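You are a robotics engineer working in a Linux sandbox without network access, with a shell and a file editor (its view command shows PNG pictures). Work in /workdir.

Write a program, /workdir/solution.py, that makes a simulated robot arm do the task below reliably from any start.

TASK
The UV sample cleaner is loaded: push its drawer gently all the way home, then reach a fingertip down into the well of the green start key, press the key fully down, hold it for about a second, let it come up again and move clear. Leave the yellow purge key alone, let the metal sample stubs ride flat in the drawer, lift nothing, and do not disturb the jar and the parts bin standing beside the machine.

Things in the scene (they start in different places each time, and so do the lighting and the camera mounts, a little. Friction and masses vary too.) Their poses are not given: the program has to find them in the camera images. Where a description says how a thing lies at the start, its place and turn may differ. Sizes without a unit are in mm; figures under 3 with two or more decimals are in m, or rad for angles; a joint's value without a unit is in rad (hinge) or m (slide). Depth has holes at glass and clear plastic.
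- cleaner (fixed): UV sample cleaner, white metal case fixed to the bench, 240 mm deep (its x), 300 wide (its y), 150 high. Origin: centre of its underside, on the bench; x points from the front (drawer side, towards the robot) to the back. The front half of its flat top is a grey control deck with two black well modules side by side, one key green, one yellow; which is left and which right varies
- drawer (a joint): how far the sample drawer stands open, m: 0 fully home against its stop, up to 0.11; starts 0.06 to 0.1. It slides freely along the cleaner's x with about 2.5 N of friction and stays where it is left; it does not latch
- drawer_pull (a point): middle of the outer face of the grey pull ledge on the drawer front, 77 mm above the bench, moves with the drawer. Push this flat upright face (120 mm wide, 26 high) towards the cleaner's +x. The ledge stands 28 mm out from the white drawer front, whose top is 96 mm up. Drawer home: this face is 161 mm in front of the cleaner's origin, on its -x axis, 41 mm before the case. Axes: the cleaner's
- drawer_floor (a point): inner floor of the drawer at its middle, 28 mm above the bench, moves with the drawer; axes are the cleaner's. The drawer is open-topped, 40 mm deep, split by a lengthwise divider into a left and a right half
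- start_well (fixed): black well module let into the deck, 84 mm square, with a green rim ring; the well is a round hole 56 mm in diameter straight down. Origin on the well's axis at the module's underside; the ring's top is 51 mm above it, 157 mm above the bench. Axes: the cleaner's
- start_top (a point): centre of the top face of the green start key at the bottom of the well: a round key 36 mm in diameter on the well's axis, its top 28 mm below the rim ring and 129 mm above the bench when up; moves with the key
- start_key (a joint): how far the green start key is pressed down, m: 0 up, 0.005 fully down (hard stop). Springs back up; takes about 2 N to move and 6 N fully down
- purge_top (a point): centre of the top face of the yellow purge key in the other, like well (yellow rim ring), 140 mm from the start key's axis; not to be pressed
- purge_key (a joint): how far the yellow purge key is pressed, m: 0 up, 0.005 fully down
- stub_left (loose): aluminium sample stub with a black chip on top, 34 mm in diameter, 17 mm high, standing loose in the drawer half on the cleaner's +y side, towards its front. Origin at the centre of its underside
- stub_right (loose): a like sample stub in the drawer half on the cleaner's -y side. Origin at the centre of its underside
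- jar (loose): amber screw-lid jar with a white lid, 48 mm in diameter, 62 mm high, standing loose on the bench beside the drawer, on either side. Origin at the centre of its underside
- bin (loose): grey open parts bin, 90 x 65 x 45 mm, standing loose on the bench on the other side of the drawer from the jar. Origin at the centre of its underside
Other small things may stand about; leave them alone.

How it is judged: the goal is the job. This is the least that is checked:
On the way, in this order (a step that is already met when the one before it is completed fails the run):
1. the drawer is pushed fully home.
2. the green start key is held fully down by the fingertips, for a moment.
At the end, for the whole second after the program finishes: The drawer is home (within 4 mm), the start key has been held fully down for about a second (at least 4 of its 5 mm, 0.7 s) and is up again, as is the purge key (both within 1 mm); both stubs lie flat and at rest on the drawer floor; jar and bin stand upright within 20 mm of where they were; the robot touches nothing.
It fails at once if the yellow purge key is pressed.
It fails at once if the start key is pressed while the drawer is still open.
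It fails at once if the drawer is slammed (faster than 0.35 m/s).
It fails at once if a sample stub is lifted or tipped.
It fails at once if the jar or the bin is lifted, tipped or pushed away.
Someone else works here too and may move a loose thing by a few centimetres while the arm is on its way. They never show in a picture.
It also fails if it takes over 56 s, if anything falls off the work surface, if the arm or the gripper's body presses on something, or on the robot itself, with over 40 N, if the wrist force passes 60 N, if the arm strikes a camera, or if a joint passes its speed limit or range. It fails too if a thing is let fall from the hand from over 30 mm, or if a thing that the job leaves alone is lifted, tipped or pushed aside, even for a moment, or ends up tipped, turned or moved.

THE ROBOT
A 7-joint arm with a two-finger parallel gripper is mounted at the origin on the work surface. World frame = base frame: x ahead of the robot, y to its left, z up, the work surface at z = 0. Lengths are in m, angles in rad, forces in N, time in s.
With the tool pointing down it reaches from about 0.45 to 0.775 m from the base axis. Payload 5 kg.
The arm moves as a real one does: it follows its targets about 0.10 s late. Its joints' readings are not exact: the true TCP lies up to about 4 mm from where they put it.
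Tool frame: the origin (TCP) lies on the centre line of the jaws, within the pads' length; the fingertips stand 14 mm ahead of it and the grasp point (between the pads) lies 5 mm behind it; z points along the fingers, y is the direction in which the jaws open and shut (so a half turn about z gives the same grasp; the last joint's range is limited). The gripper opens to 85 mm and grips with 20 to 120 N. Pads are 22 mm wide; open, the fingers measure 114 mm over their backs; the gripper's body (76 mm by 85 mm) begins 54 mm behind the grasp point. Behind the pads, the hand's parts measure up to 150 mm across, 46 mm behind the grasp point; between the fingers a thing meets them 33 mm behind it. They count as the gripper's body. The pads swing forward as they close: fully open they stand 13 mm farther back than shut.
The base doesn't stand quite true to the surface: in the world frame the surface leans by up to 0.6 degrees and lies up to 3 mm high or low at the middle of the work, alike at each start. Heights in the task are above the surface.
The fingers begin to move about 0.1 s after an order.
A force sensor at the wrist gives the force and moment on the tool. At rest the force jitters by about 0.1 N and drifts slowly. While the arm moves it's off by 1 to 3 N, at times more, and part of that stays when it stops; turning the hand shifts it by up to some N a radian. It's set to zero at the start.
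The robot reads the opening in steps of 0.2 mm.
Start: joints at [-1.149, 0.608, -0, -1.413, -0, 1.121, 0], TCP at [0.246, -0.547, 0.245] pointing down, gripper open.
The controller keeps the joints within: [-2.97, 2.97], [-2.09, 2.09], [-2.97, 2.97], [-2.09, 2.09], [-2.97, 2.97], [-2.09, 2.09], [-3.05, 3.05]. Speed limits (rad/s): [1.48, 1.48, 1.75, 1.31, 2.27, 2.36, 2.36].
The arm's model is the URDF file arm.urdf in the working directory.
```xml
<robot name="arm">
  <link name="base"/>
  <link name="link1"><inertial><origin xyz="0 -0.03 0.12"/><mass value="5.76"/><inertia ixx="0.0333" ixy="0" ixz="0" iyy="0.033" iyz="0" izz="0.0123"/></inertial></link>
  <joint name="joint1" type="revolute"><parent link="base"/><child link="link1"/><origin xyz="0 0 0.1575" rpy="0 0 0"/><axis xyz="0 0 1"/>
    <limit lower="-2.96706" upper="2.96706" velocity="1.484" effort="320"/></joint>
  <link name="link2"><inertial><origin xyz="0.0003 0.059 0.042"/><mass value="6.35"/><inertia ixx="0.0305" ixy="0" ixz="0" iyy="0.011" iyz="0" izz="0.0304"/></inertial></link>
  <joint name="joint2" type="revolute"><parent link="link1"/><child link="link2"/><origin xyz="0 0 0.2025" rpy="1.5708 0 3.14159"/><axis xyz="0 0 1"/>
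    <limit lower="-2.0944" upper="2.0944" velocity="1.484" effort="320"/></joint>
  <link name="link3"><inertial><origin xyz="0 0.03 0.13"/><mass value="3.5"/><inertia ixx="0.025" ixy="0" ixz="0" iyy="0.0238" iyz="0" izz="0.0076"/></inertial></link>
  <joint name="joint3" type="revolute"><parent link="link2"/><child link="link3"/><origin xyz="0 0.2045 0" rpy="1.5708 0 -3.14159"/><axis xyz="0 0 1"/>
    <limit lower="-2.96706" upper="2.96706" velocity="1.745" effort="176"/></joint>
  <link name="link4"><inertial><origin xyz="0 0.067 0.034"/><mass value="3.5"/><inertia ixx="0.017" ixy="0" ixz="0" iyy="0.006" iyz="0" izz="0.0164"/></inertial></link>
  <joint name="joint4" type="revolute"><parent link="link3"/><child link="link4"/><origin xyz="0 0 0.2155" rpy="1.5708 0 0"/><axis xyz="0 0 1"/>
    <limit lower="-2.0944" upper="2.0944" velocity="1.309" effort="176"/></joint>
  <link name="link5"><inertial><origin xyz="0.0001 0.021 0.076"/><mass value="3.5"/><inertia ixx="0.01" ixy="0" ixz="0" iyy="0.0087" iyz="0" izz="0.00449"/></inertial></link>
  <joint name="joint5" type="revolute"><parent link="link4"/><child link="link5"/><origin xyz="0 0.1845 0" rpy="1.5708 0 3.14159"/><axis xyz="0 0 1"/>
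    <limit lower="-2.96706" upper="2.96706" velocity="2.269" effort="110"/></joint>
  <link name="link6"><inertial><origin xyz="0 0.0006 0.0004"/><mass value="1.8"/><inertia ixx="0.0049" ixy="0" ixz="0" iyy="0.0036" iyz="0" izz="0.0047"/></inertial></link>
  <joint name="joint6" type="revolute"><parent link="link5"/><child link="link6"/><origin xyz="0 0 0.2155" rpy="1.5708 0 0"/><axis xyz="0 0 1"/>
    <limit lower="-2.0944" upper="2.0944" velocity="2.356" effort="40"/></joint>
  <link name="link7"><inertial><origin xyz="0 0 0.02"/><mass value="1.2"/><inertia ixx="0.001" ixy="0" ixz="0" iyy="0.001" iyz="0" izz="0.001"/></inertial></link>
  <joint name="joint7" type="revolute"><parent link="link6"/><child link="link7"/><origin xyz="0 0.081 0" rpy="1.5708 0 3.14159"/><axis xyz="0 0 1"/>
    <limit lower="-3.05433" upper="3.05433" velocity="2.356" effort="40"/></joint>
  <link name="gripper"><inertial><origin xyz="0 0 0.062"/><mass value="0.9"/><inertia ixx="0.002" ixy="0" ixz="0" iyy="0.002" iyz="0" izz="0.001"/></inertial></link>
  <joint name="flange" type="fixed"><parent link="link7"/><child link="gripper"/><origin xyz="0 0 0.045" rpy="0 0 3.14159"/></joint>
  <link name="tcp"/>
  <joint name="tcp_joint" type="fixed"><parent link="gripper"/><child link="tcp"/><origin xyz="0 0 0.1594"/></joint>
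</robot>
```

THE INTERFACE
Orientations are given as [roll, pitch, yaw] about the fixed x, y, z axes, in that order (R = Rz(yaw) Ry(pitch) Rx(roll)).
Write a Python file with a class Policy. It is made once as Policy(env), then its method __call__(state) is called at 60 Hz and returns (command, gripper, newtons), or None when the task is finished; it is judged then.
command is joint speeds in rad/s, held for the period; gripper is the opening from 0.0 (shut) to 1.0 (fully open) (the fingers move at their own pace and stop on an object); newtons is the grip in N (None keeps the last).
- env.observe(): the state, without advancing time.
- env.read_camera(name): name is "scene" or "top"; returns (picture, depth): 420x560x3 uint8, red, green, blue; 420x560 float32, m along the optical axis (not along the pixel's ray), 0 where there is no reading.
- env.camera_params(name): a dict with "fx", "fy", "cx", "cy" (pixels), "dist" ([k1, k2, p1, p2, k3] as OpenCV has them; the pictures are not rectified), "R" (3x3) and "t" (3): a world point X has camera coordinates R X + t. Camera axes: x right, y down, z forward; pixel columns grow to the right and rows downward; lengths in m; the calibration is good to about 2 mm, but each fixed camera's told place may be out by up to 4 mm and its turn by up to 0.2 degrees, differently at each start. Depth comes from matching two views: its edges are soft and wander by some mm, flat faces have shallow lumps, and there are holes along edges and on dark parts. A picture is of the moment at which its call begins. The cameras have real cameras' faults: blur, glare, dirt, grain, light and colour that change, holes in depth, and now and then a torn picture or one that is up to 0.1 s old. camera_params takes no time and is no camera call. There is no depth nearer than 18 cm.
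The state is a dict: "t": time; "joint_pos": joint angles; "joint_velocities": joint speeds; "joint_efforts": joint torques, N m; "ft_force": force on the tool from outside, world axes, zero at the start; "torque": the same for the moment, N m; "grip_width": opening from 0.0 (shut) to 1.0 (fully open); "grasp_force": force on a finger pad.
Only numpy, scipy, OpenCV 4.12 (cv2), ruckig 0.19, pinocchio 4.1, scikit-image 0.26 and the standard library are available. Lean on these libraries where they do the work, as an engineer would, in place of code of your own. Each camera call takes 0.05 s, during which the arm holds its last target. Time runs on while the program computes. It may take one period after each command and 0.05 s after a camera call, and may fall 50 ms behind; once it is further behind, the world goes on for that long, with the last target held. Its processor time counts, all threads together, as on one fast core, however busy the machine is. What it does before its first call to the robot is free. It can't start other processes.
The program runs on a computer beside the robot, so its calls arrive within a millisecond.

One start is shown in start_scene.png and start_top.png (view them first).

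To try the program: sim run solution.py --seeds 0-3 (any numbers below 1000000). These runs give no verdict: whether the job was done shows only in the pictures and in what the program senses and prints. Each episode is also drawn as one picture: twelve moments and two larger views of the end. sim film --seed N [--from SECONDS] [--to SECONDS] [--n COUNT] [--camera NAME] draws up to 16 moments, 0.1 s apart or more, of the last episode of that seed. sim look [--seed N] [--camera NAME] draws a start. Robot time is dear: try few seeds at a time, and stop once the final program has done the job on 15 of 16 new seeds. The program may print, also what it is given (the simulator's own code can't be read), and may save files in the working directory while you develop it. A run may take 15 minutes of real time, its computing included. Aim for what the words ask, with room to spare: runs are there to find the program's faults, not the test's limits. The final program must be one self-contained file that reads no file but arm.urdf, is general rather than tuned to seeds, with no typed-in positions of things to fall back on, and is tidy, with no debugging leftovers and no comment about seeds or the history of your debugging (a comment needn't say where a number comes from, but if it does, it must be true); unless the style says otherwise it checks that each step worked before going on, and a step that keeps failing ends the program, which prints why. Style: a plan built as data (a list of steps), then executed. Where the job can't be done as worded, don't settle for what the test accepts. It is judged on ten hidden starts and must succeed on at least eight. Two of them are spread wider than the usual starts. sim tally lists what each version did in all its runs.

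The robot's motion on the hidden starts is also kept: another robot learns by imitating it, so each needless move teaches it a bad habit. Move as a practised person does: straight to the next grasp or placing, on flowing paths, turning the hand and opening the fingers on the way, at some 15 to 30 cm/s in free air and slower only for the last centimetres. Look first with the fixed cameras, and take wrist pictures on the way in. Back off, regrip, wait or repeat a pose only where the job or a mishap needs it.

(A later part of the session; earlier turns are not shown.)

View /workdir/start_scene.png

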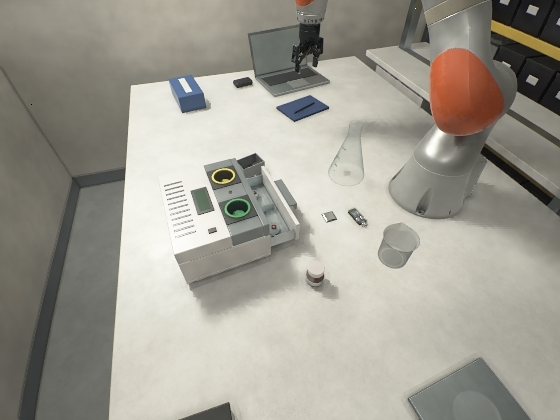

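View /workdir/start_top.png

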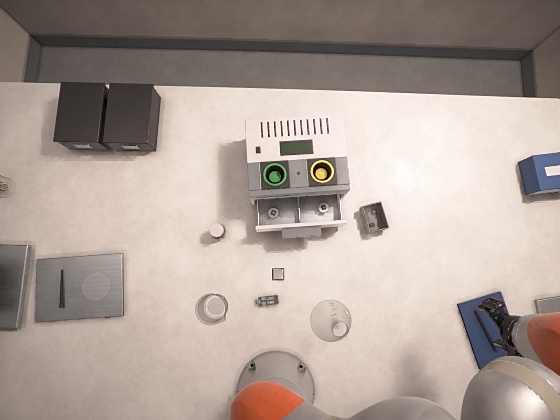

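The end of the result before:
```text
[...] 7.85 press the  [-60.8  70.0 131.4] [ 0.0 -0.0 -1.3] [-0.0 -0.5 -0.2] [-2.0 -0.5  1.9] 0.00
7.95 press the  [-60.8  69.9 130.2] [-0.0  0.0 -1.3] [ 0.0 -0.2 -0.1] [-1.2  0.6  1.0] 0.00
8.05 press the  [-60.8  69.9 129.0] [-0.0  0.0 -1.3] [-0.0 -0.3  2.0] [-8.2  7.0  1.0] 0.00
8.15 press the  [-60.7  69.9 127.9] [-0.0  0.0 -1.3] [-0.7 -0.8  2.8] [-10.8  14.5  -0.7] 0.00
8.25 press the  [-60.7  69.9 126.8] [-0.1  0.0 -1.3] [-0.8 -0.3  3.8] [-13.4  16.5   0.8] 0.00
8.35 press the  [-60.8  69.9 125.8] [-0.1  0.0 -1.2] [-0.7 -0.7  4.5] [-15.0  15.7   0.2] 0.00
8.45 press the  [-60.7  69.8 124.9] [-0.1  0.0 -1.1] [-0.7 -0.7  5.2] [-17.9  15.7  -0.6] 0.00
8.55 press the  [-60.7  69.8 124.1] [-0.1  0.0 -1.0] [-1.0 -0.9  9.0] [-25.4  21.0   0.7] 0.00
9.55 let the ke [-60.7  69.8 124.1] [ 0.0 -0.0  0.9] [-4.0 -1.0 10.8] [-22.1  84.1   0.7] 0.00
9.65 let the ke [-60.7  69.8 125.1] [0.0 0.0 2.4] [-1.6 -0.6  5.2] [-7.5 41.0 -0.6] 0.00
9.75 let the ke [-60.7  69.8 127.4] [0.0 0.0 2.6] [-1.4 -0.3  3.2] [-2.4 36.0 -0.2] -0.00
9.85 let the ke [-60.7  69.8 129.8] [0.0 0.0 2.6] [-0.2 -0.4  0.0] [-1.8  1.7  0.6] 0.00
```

```bash
cd /workdir; awk 'length>110{print FILENAME": "FNR}' solution.py; sed -n 1,50p solution.py; sed -n '/^class Arm/,/^class Glide/p' solution.py; sim run solution.py --seeds 100-107
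```

```text
solution.py: 452
"""Push the UV cleaner's drawer home, then press and hold its green start key.

The two fixed cameras find the cleaner, its drawer and the green well. A plan, a list of stages
and their steps in the cleaner's frame, is built from that and run with the shut fingertips as the
tool. The wrist force guards the moves and tells when the drawer and the key are on their stops.
"""
from collections import deque
from collections.abc import Callable
from dataclasses import dataclass

import cv2
import numpy as np
import pinocchio as pin
from ruckig import InputParameter, Ruckig, Trajectory
from scipy.interpolate import BSpline

DT = 1 / 60
LOOKS = 3
UP = np.array([0.0, 0.0, 1.0])

# The cleaner, in its own frame (m).
CASE_SIZE = np.array([0.240, 0.300])
CASE_TOP = 0.150
WELL_X, WELL_Y = -0.060, 0.070
RING_TOP, RING_INNER, RING_OUTER = 0.157, 0.028, 0.035
KEY_TOP, KEY_STROKE = 0.129, 0.005
LEDGE_HOME_X, LEDGE_TOP, LEDGE_HALF_WIDTH = -0.161, 0.090, 0.060
DRAWER_TRAVEL = 0.110

# The arm and hand (m).
TIP_AHEAD = 0.014            # fingertips ahead of the TCP
PAD_HALF_WIDTH = 0.011
WRIST_TO_TIP = 0.2994
MIN_WRIST_RADIUS = 0.435     # nearer to the base axis than this, the elbow nears its limit
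STIFFNESS = 28e3             # N/m, roughly, with the fingertips against a hard stop

# The motion (m, s, N).
TRAVEL_Z = 0.230             # fingertip height while swinging over the bench
PUSH_Z = 0.073               # fingertip height on the ledge's face, above the jar and the bin
FREE_SPEED, LIFT_SPEED, PUSH_SPEED, WELL_SPEED = 0.28, 0.18, 0.07, 0.028
RELEASE_SPEED, FEEL_SPEED = 0.025, 0.012
MAX_ACCEL, MAX_JERK = 0.7, 5.0
FEEL_MARGIN = 0.007          # the slow approach begins this far before an expected touch
STOP_TOLERANCE = 0.012       # a stop must be met this near to where it is expected
BUMP_FORCE, RIM_BUMP_FORCE = 15.0, 8.0
DRAWER_FORCE = 6.0           # on top of the drawer's friction
KEY_FORCE = 11.0
KEY_SPRING_FORCE = 7.0       # more than the key's spring gives: the key is on its stop
HOLD_TIME = 0.9
GIVE = 3e-4                  # m/s for each N across the path
class Arm:
    """Kinematics, the commanded pose and the latest readings. Positions are the fingertips'."""
    MOVING = [0, 1, 3, 4, 5, 6]      # joint 3 stays put, which keeps the elbow up

    def __init__(self):
        self.model = pin.buildModelFromUrdf("arm.urdf")
        tcp = self.model.frames[self.model.getFrameId("tcp")]
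        ahead = pin.SE3(np.eye(3), np.array([0.0, 0.0, TIP_AHEAD]))
        self.frame = self.model.addFrame(
            pin.Frame("tip", tcp.parentJoint, tcp.placement * ahead, pin.FrameType.OP_FRAME))
        self.data = self.model.createData()
        self.forces = deque(maxlen=3)
        self.state = self.q = self.goal = self.yaw = None
        self.velocity = np.zeros(3)

    def sense(self, state):
        self.state = state
        self.forces.append(np.asarray(state["ft_force"]))
        if self.q is None:
            self.q = np.array(state["joint_pos"])
            pose = self.pose(self.q)
            self.goal = pose.translation.copy()
            self.yaw = np.arctan2(pose.rotation[1, 0], pose.rotation[0, 0])

    def pose(self, q):
        pin.framesForwardKinematics(self.model, self.data, q)
        return self.data.oMf[self.frame]

    @property
    def tip(self):
        return self.pose(np.asarray(self.state["joint_pos"])).translation.copy()

    @property
    def force(self):
        return np.mean(self.forces, axis=0)

    @staticmethod
    def orientation(position, yaw):
        """Fingers down; close to the base the wrist leans outwards to keep the elbow in range."""
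        blend = 0.012
        short = blend * np.logaddexp(0.0, (MIN_WRIST_RADIUS - np.hypot(*position[:2])) / blend)
        outwards = np.cos(yaw - np.arctan2(position[1], position[0]))
        lean = np.arcsin(min(short / (WRIST_TO_TIP * max(outwards, 0.7)), 0.6))
        return pin.rpy.rpyToMatrix(np.pi, float(lean), float(yaw))

    def steer(self, position, yaw):
        """Joint speeds that bring the commanded pose to `position` and `yaw` in one period."""
        rotation, q = self.orientation(position, yaw), self.q.copy()
        for _ in range(2):
            pose = self.pose(q)
            error = np.r_[position - pose.translation, pin.log3(rotation @ pose.rotation.T)]
            J = pin.computeFrameJacobian(self.model, self.data, q, self.frame, pin.LOCAL_WORLD_ALIGNED)
            q[self.MOVING] += np.linalg.solve(J[:, self.MOVING], error)
        if np.any(np.abs(q) > self.model.upperPositionLimit - 0.02):
            raise StepFailed("the pose is out of the arm's reach")
        speeds = (q - self.q) / DT
        speeds /= max(1.0, np.max(np.abs(speeds) / (0.8 * self.model.velocityLimit)))
        self.q += speeds * DT
        self.velocity = (position - self.goal) / DT
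        self.goal, self.yaw = np.array(position), yaw
        return speeds

    def advance(self, velocity):
        return self.steer(self.goal + velocity * DT, self.yaw)

    def halt(self, preload=(0.0, 0.0, 0.0)):
        """Take back the lead the command has over the lagging arm, all but what gives `preload` (N)."""
        for position in np.linspace(self.goal, self.tip + np.asarray(preload) / STIFFNESS, 3)[1:]:
            yield self.steer(position, self.yaw)
        self.velocity = np.zeros(3)


# --------------------------------------------------------------------------------------- steps
# A step's run() yields joint speeds, once a period, and raises StepFailed if it did not work.
# Points and directions are given in the cleaner's frame.

@dataclass
class Glide:
seed 100: ran (13.63 s, 0.07 s of it while the program computed)
  peaks (forces smoothed over 0.04 s; joint_speed as a share of its limit): {'wrist_N': 17.18, 'joint_speed': 0.71}
  printed:
    Done: the drawer is home and the start key was pressed, held and released.
seed 101: ran (11.92 s, 0.06 s of it while the program computed)
  peaks (forces smoothed over 0.04 s; joint_speed as a share of its limit): {'wrist_N': 19.36, 'joint_speed': 0.54}
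  printed:
    Done: the drawer is home and the start key was pressed, held and released.
seed 102: ran (13.22 s, 0.07 s of it while the program computed)
  peaks (forces smoothed over 0.04 s; joint_speed as a share of its limit): {'wrist_N': 17.98, 'joint_speed': 0.55}
  printed:
    Done: the drawer is home and the start key was pressed, held and released.
seed 103: ran (12.69 s, 0.06 s of it while the program computed)
  peaks (forces smoothed over 0.04 s; joint_speed as a share of its limit): {'wrist_N': 18.51, 'joint_speed': 0.65}
  printed:
    Done: the drawer is home and the start key was pressed, held and released.
seed 104: ran (12.75 s, 0.05 s of it while the program computed)
  peaks (forces smoothed over 0.04 s; joint_speed as a share of its limit): {'wrist_N': 19.71, 'joint_speed': 0.55}
  printed:
    Done: the drawer is home and the start key was pressed, held and released.
seed 105: ran (12.93 s)
  peaks (forces smoothed over 0.04 s; joint_speed as a share of its limit): {'wrist_N': 16.46, 'joint_speed': 0.58}
  printed:
    Done: the drawer is home and the start key was pressed, held and released.
seed 106: ran (12.34 s, 0.06 s of it while the program computed)
  peaks (forces smoothed over 0.04 s; joint_speed as a share of its limit): {'wrist_N': 18.55, 'joint_speed': 0.65}
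  printed:
    Done: the drawer is home and the start key was pressed, held and released.
seed 107: ran (11.32 s, 0.06 s of it while the program computed)
  peaks (forces smoothed over 0.04 s; joint_speed as a share of its limit): {'wrist_N': 18.59, 'joint_speed': 0.77}
  printed:
    Done: the drawer is home and the start key was pressed, held and released.
seed 100 drawn, picture: /workdir/pics/film_24_100.png
seed 101 drawn, picture: /workdir/pics/film_24_101.png
seed 102 drawn, picture: /workdir/pics/film_24_102.png
seed 103 drawn, picture: /workdir/pics/film_24_103.png
seed 104 drawn, picture: /workdir/pics/film_24_104.png
seed 105 drawn, picture: /workdir/pics/film_24_105.png
seed 106 drawn, picture: /workdir/pics/film_24_106.png
seed 107 drawn, picture: /workdir/pics/film_24_107.png
8 run
```

```bash
cd /workdir; sim run solution.py --seeds 108-115 | grep -v drawn; python - <<'E'
import cv2,glob,numpy as np
for n,rg in enumerate((range(100,108),range(108,116))):
    T=[]
    for s in rg:
        im=cv2.imread(glob.glob(f'pics/film_*_{s}.png')[0])
        a=np.vstack([im[0:225,0:300],im[450:675,300:600]])
        T.append(np.hstack([a,im[675:,600:]]))
    cv2.imwrite(f'pics/ends{n}.png',np.vstack([np.hstack(T[i:i+2]) for i in range(0,8,2)]))
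E
```

View /workdir/pics/ends0.png

View /workdir/pics/ends1.png

```text
seed 108: ran (13.15 s, 0.07 s of it while the program computed)
  peaks (forces smoothed over 0.04 s; joint_speed as a share of its limit): {'wrist_N': 16.81, 'joint_speed': 0.7}
  printed:
    Done: the drawer is home and the start key was pressed, held and released.
seed 109: ran (13.43 s, 0.05 s of it while the program computed)
  peaks (forces smoothed over 0.04 s; joint_speed as a share of its limit): {'wrist_N': 17.56, 'joint_speed': 0.49}
  printed:
    Done: the drawer is home and the start key was pressed, held and released.
seed 110: ran (12.42 s, 0.06 s of it while the program computed)
  peaks (forces smoothed over 0.04 s; joint_speed as a share of its limit): {'wrist_N': 20.64, 'joint_speed': 0.6}
  printed:
    Done: the drawer is home and the start key was pressed, held and released.
seed 111: ran (11.8 s, 0.07 s of it while the program computed)
  peaks (forces smoothed over 0.04 s; joint_speed as a share of its limit): {'wrist_N': 17.76, 'joint_speed': 0.71}
  printed:
    Done: the drawer is home and the start key was pressed, held and released.
seed 112: ran (13.58 s)
  peaks (forces smoothed over 0.04 s; joint_speed as a share of its limit): {'wrist_N': 18.71, 'joint_speed': 0.39}
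  printed:
    Done: the drawer is home and the start key was pressed, held and released.
seed 113: ran (12.28 s)
  peaks (forces smoothed over 0.04 s; joint_speed as a share of its limit): {'wrist_N': 17.58, 'joint_speed': 0.62}
  printed:
    Done: the drawer is home and the start key was pressed, held and released.
seed 114: ran (12.0 s, 0.05 s of it while the program computed)
  peaks (forces smoothed over 0.04 s; joint_speed as a share of its limit): {'wrist_N': 18.53, 'joint_speed': 0.76}
  printed:
    Done: the drawer is home and the start key was pressed, held and released.
seed 115: ran (11.99 s, 0.06 s of it while the program computed)
  peaks (forces smoothed over 0.04 s; joint_speed as a share of its limit): {'wrist_N': 18.03, 'joint_speed': 0.6}
  printed:
    Done: the drawer is home and the start key was pressed, held and released.
8 run
```

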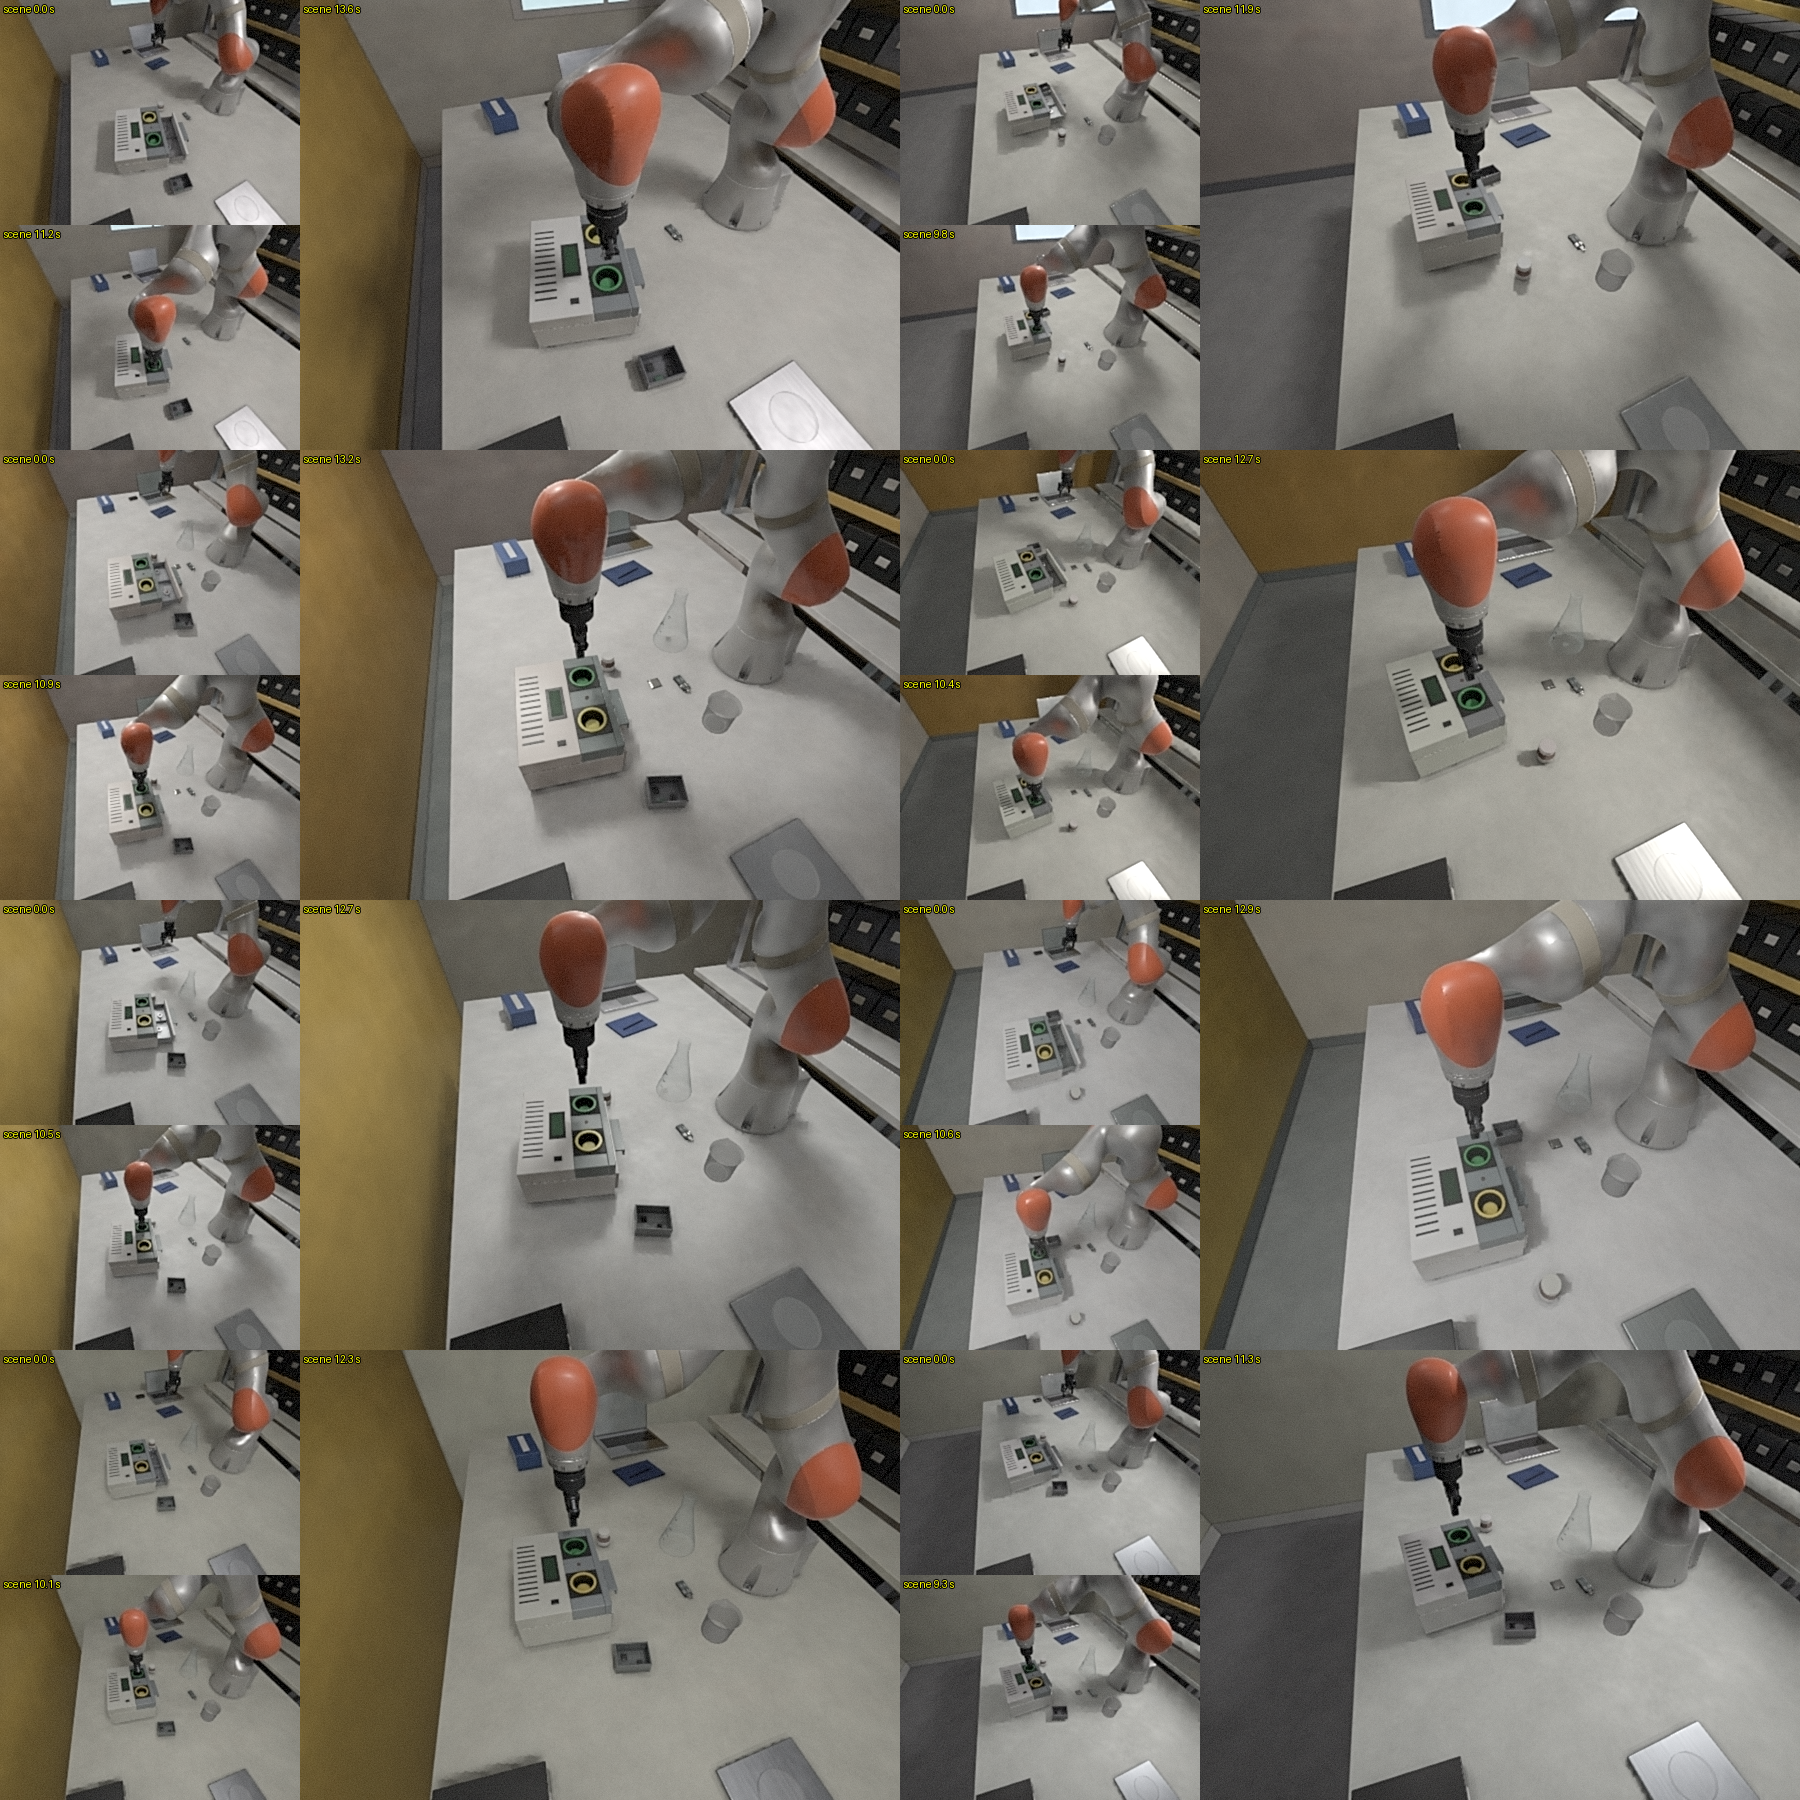

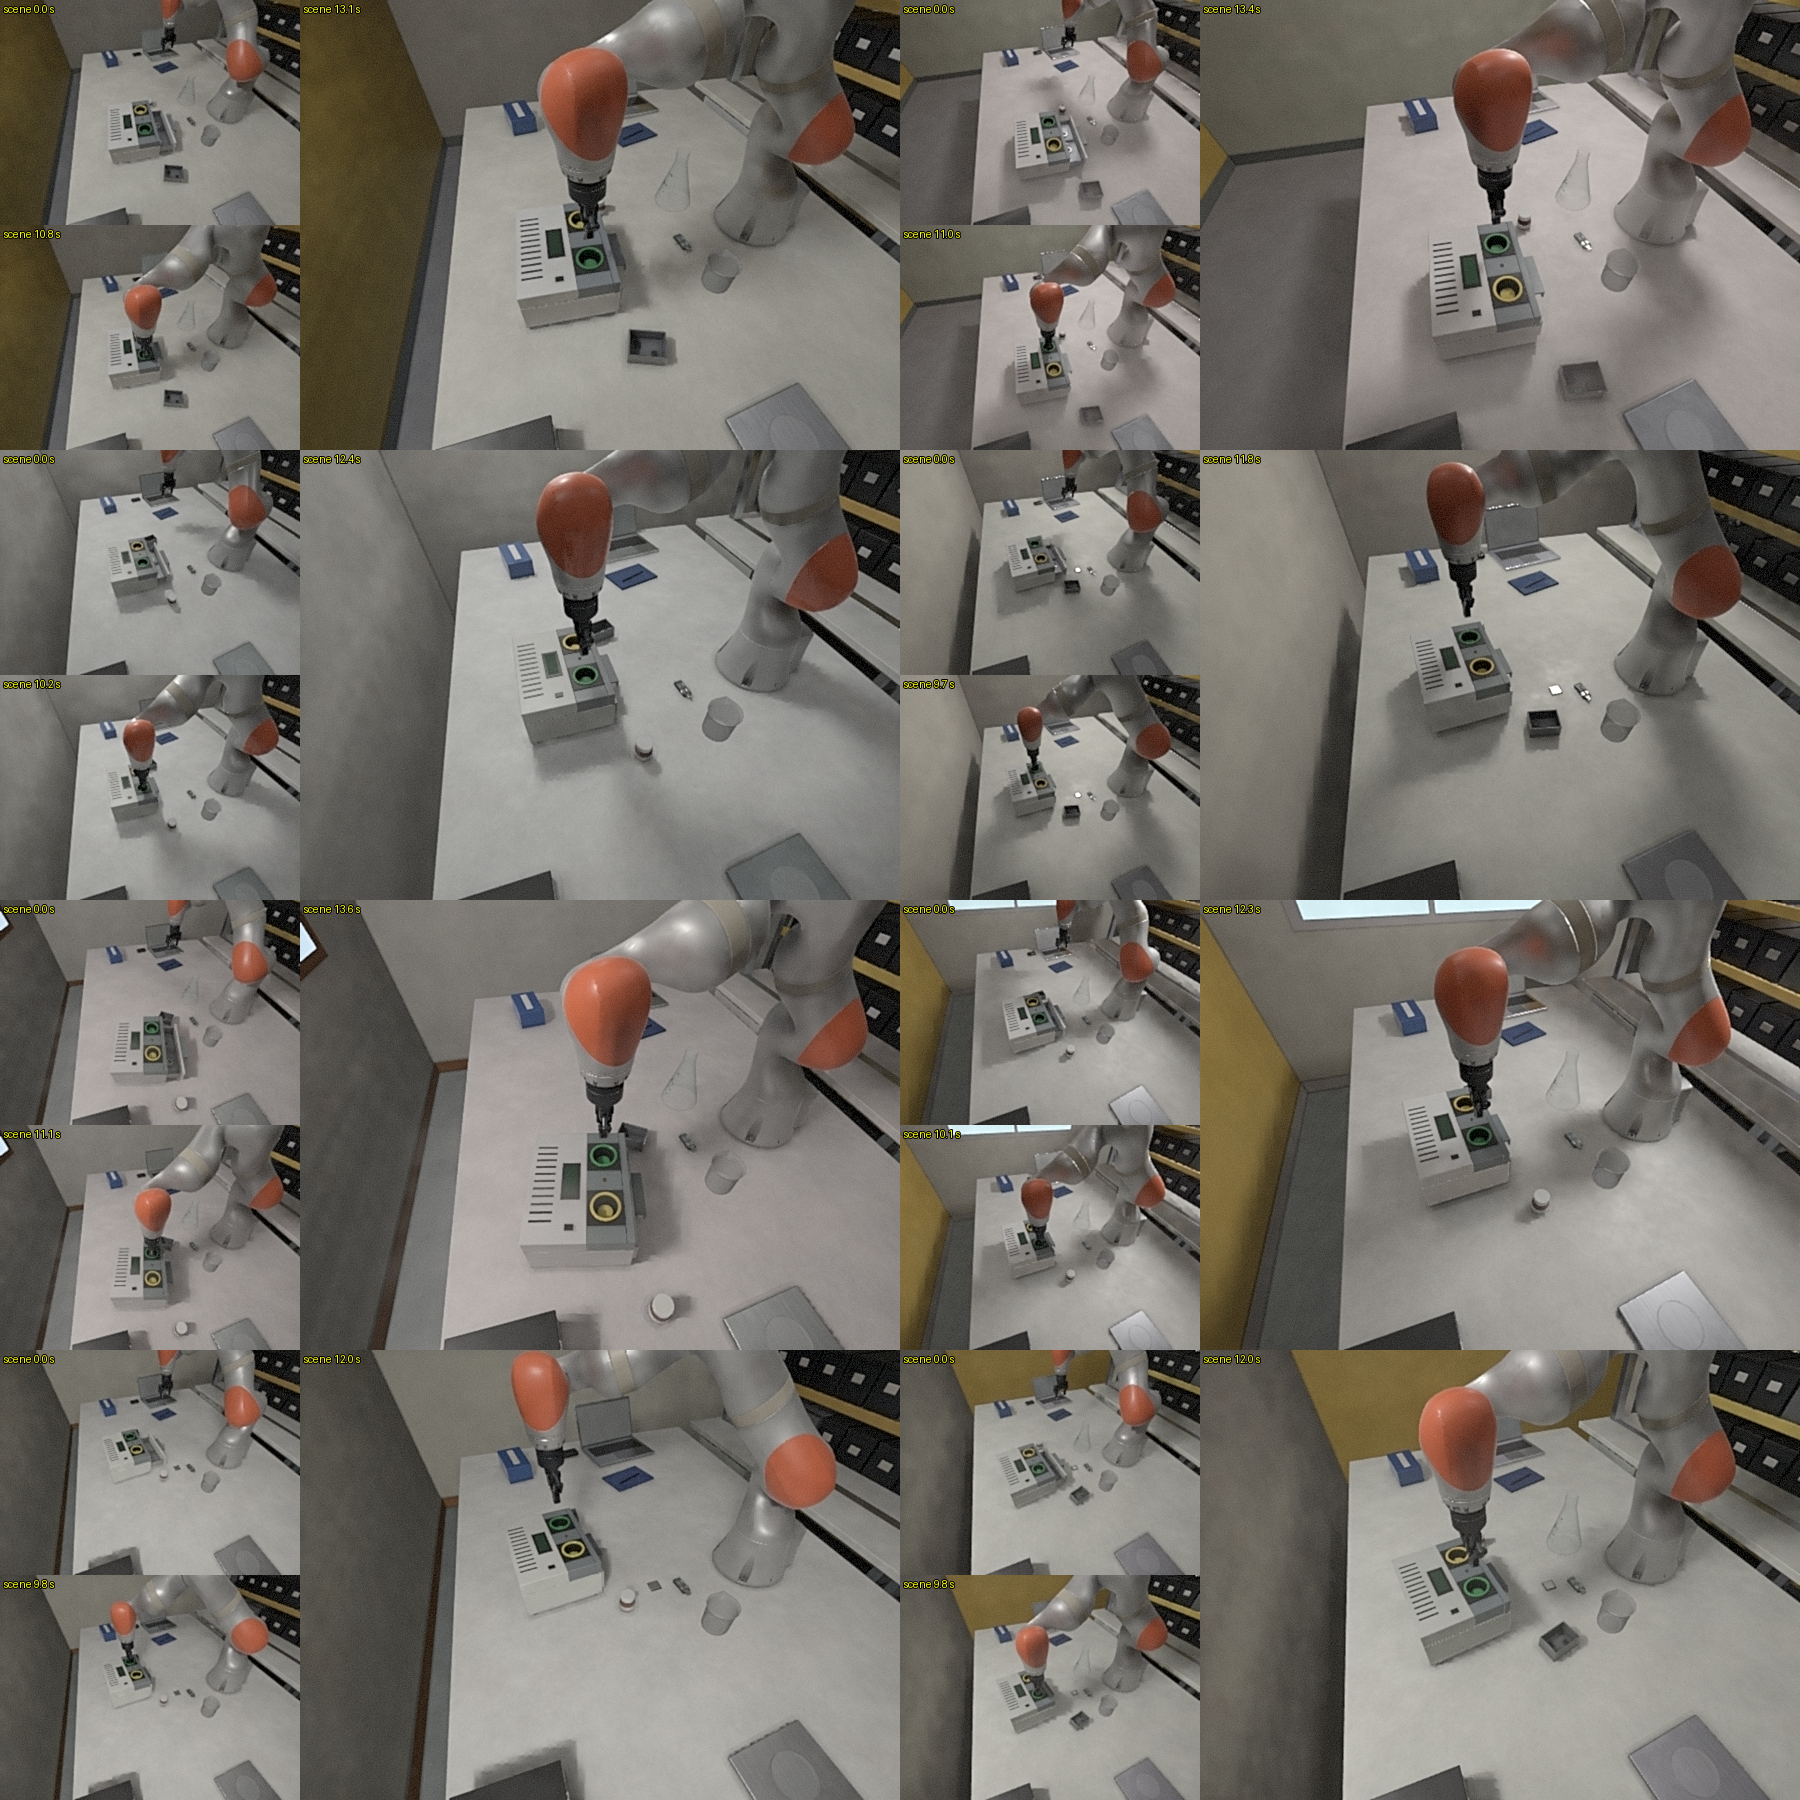

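```bash
cd /workdir; sim tally; rm -rf data __pycache__ capture.py dev.py inject.py kin.py logtail.py margins.py offline.py ortho.py proto.py show.py showlog.py; ls
```

```text
version 1, capture.py: 8 runs, on seeds 0-7; peak wrist force 0 N, highest fall 0 mm, largest shift of a thing to be left alone 0 mm
version 2, dev.py: 2 runs, on seeds 0-1; peak wrist force 23 N, highest fall 0 mm, largest shift of a thing to be left alone 0 mm
version 3, dev.py: 3 runs, on seeds 2-4; peak wrist force 18 N, highest fall 0 mm, largest shift of a thing to be left alone 0 mm
version 4, inject.py: 1 runs, on seeds 5; peak wrist force 65 N, highest fall 0 mm, largest shift of a thing to be left alone 0 mm
version 5, inject.py: 1 runs, on seeds 5; peak wrist force 40 N, highest fall 0 mm, largest shift of a thing to be left alone 0 mm
version 6, inject.py: 1 runs, on seeds 5; peak wrist force 18 N, highest fall 0 mm, largest shift of a thing to be left alone 0 mm
version 7, solution.py as it stands: 16 runs, on seeds 100-115; peak wrist force 21 N, highest fall 0 mm, largest shift of a thing to be left alone 0 mm
arm.urdf
pics
solution.py
start_scene.png
start_top.png
```

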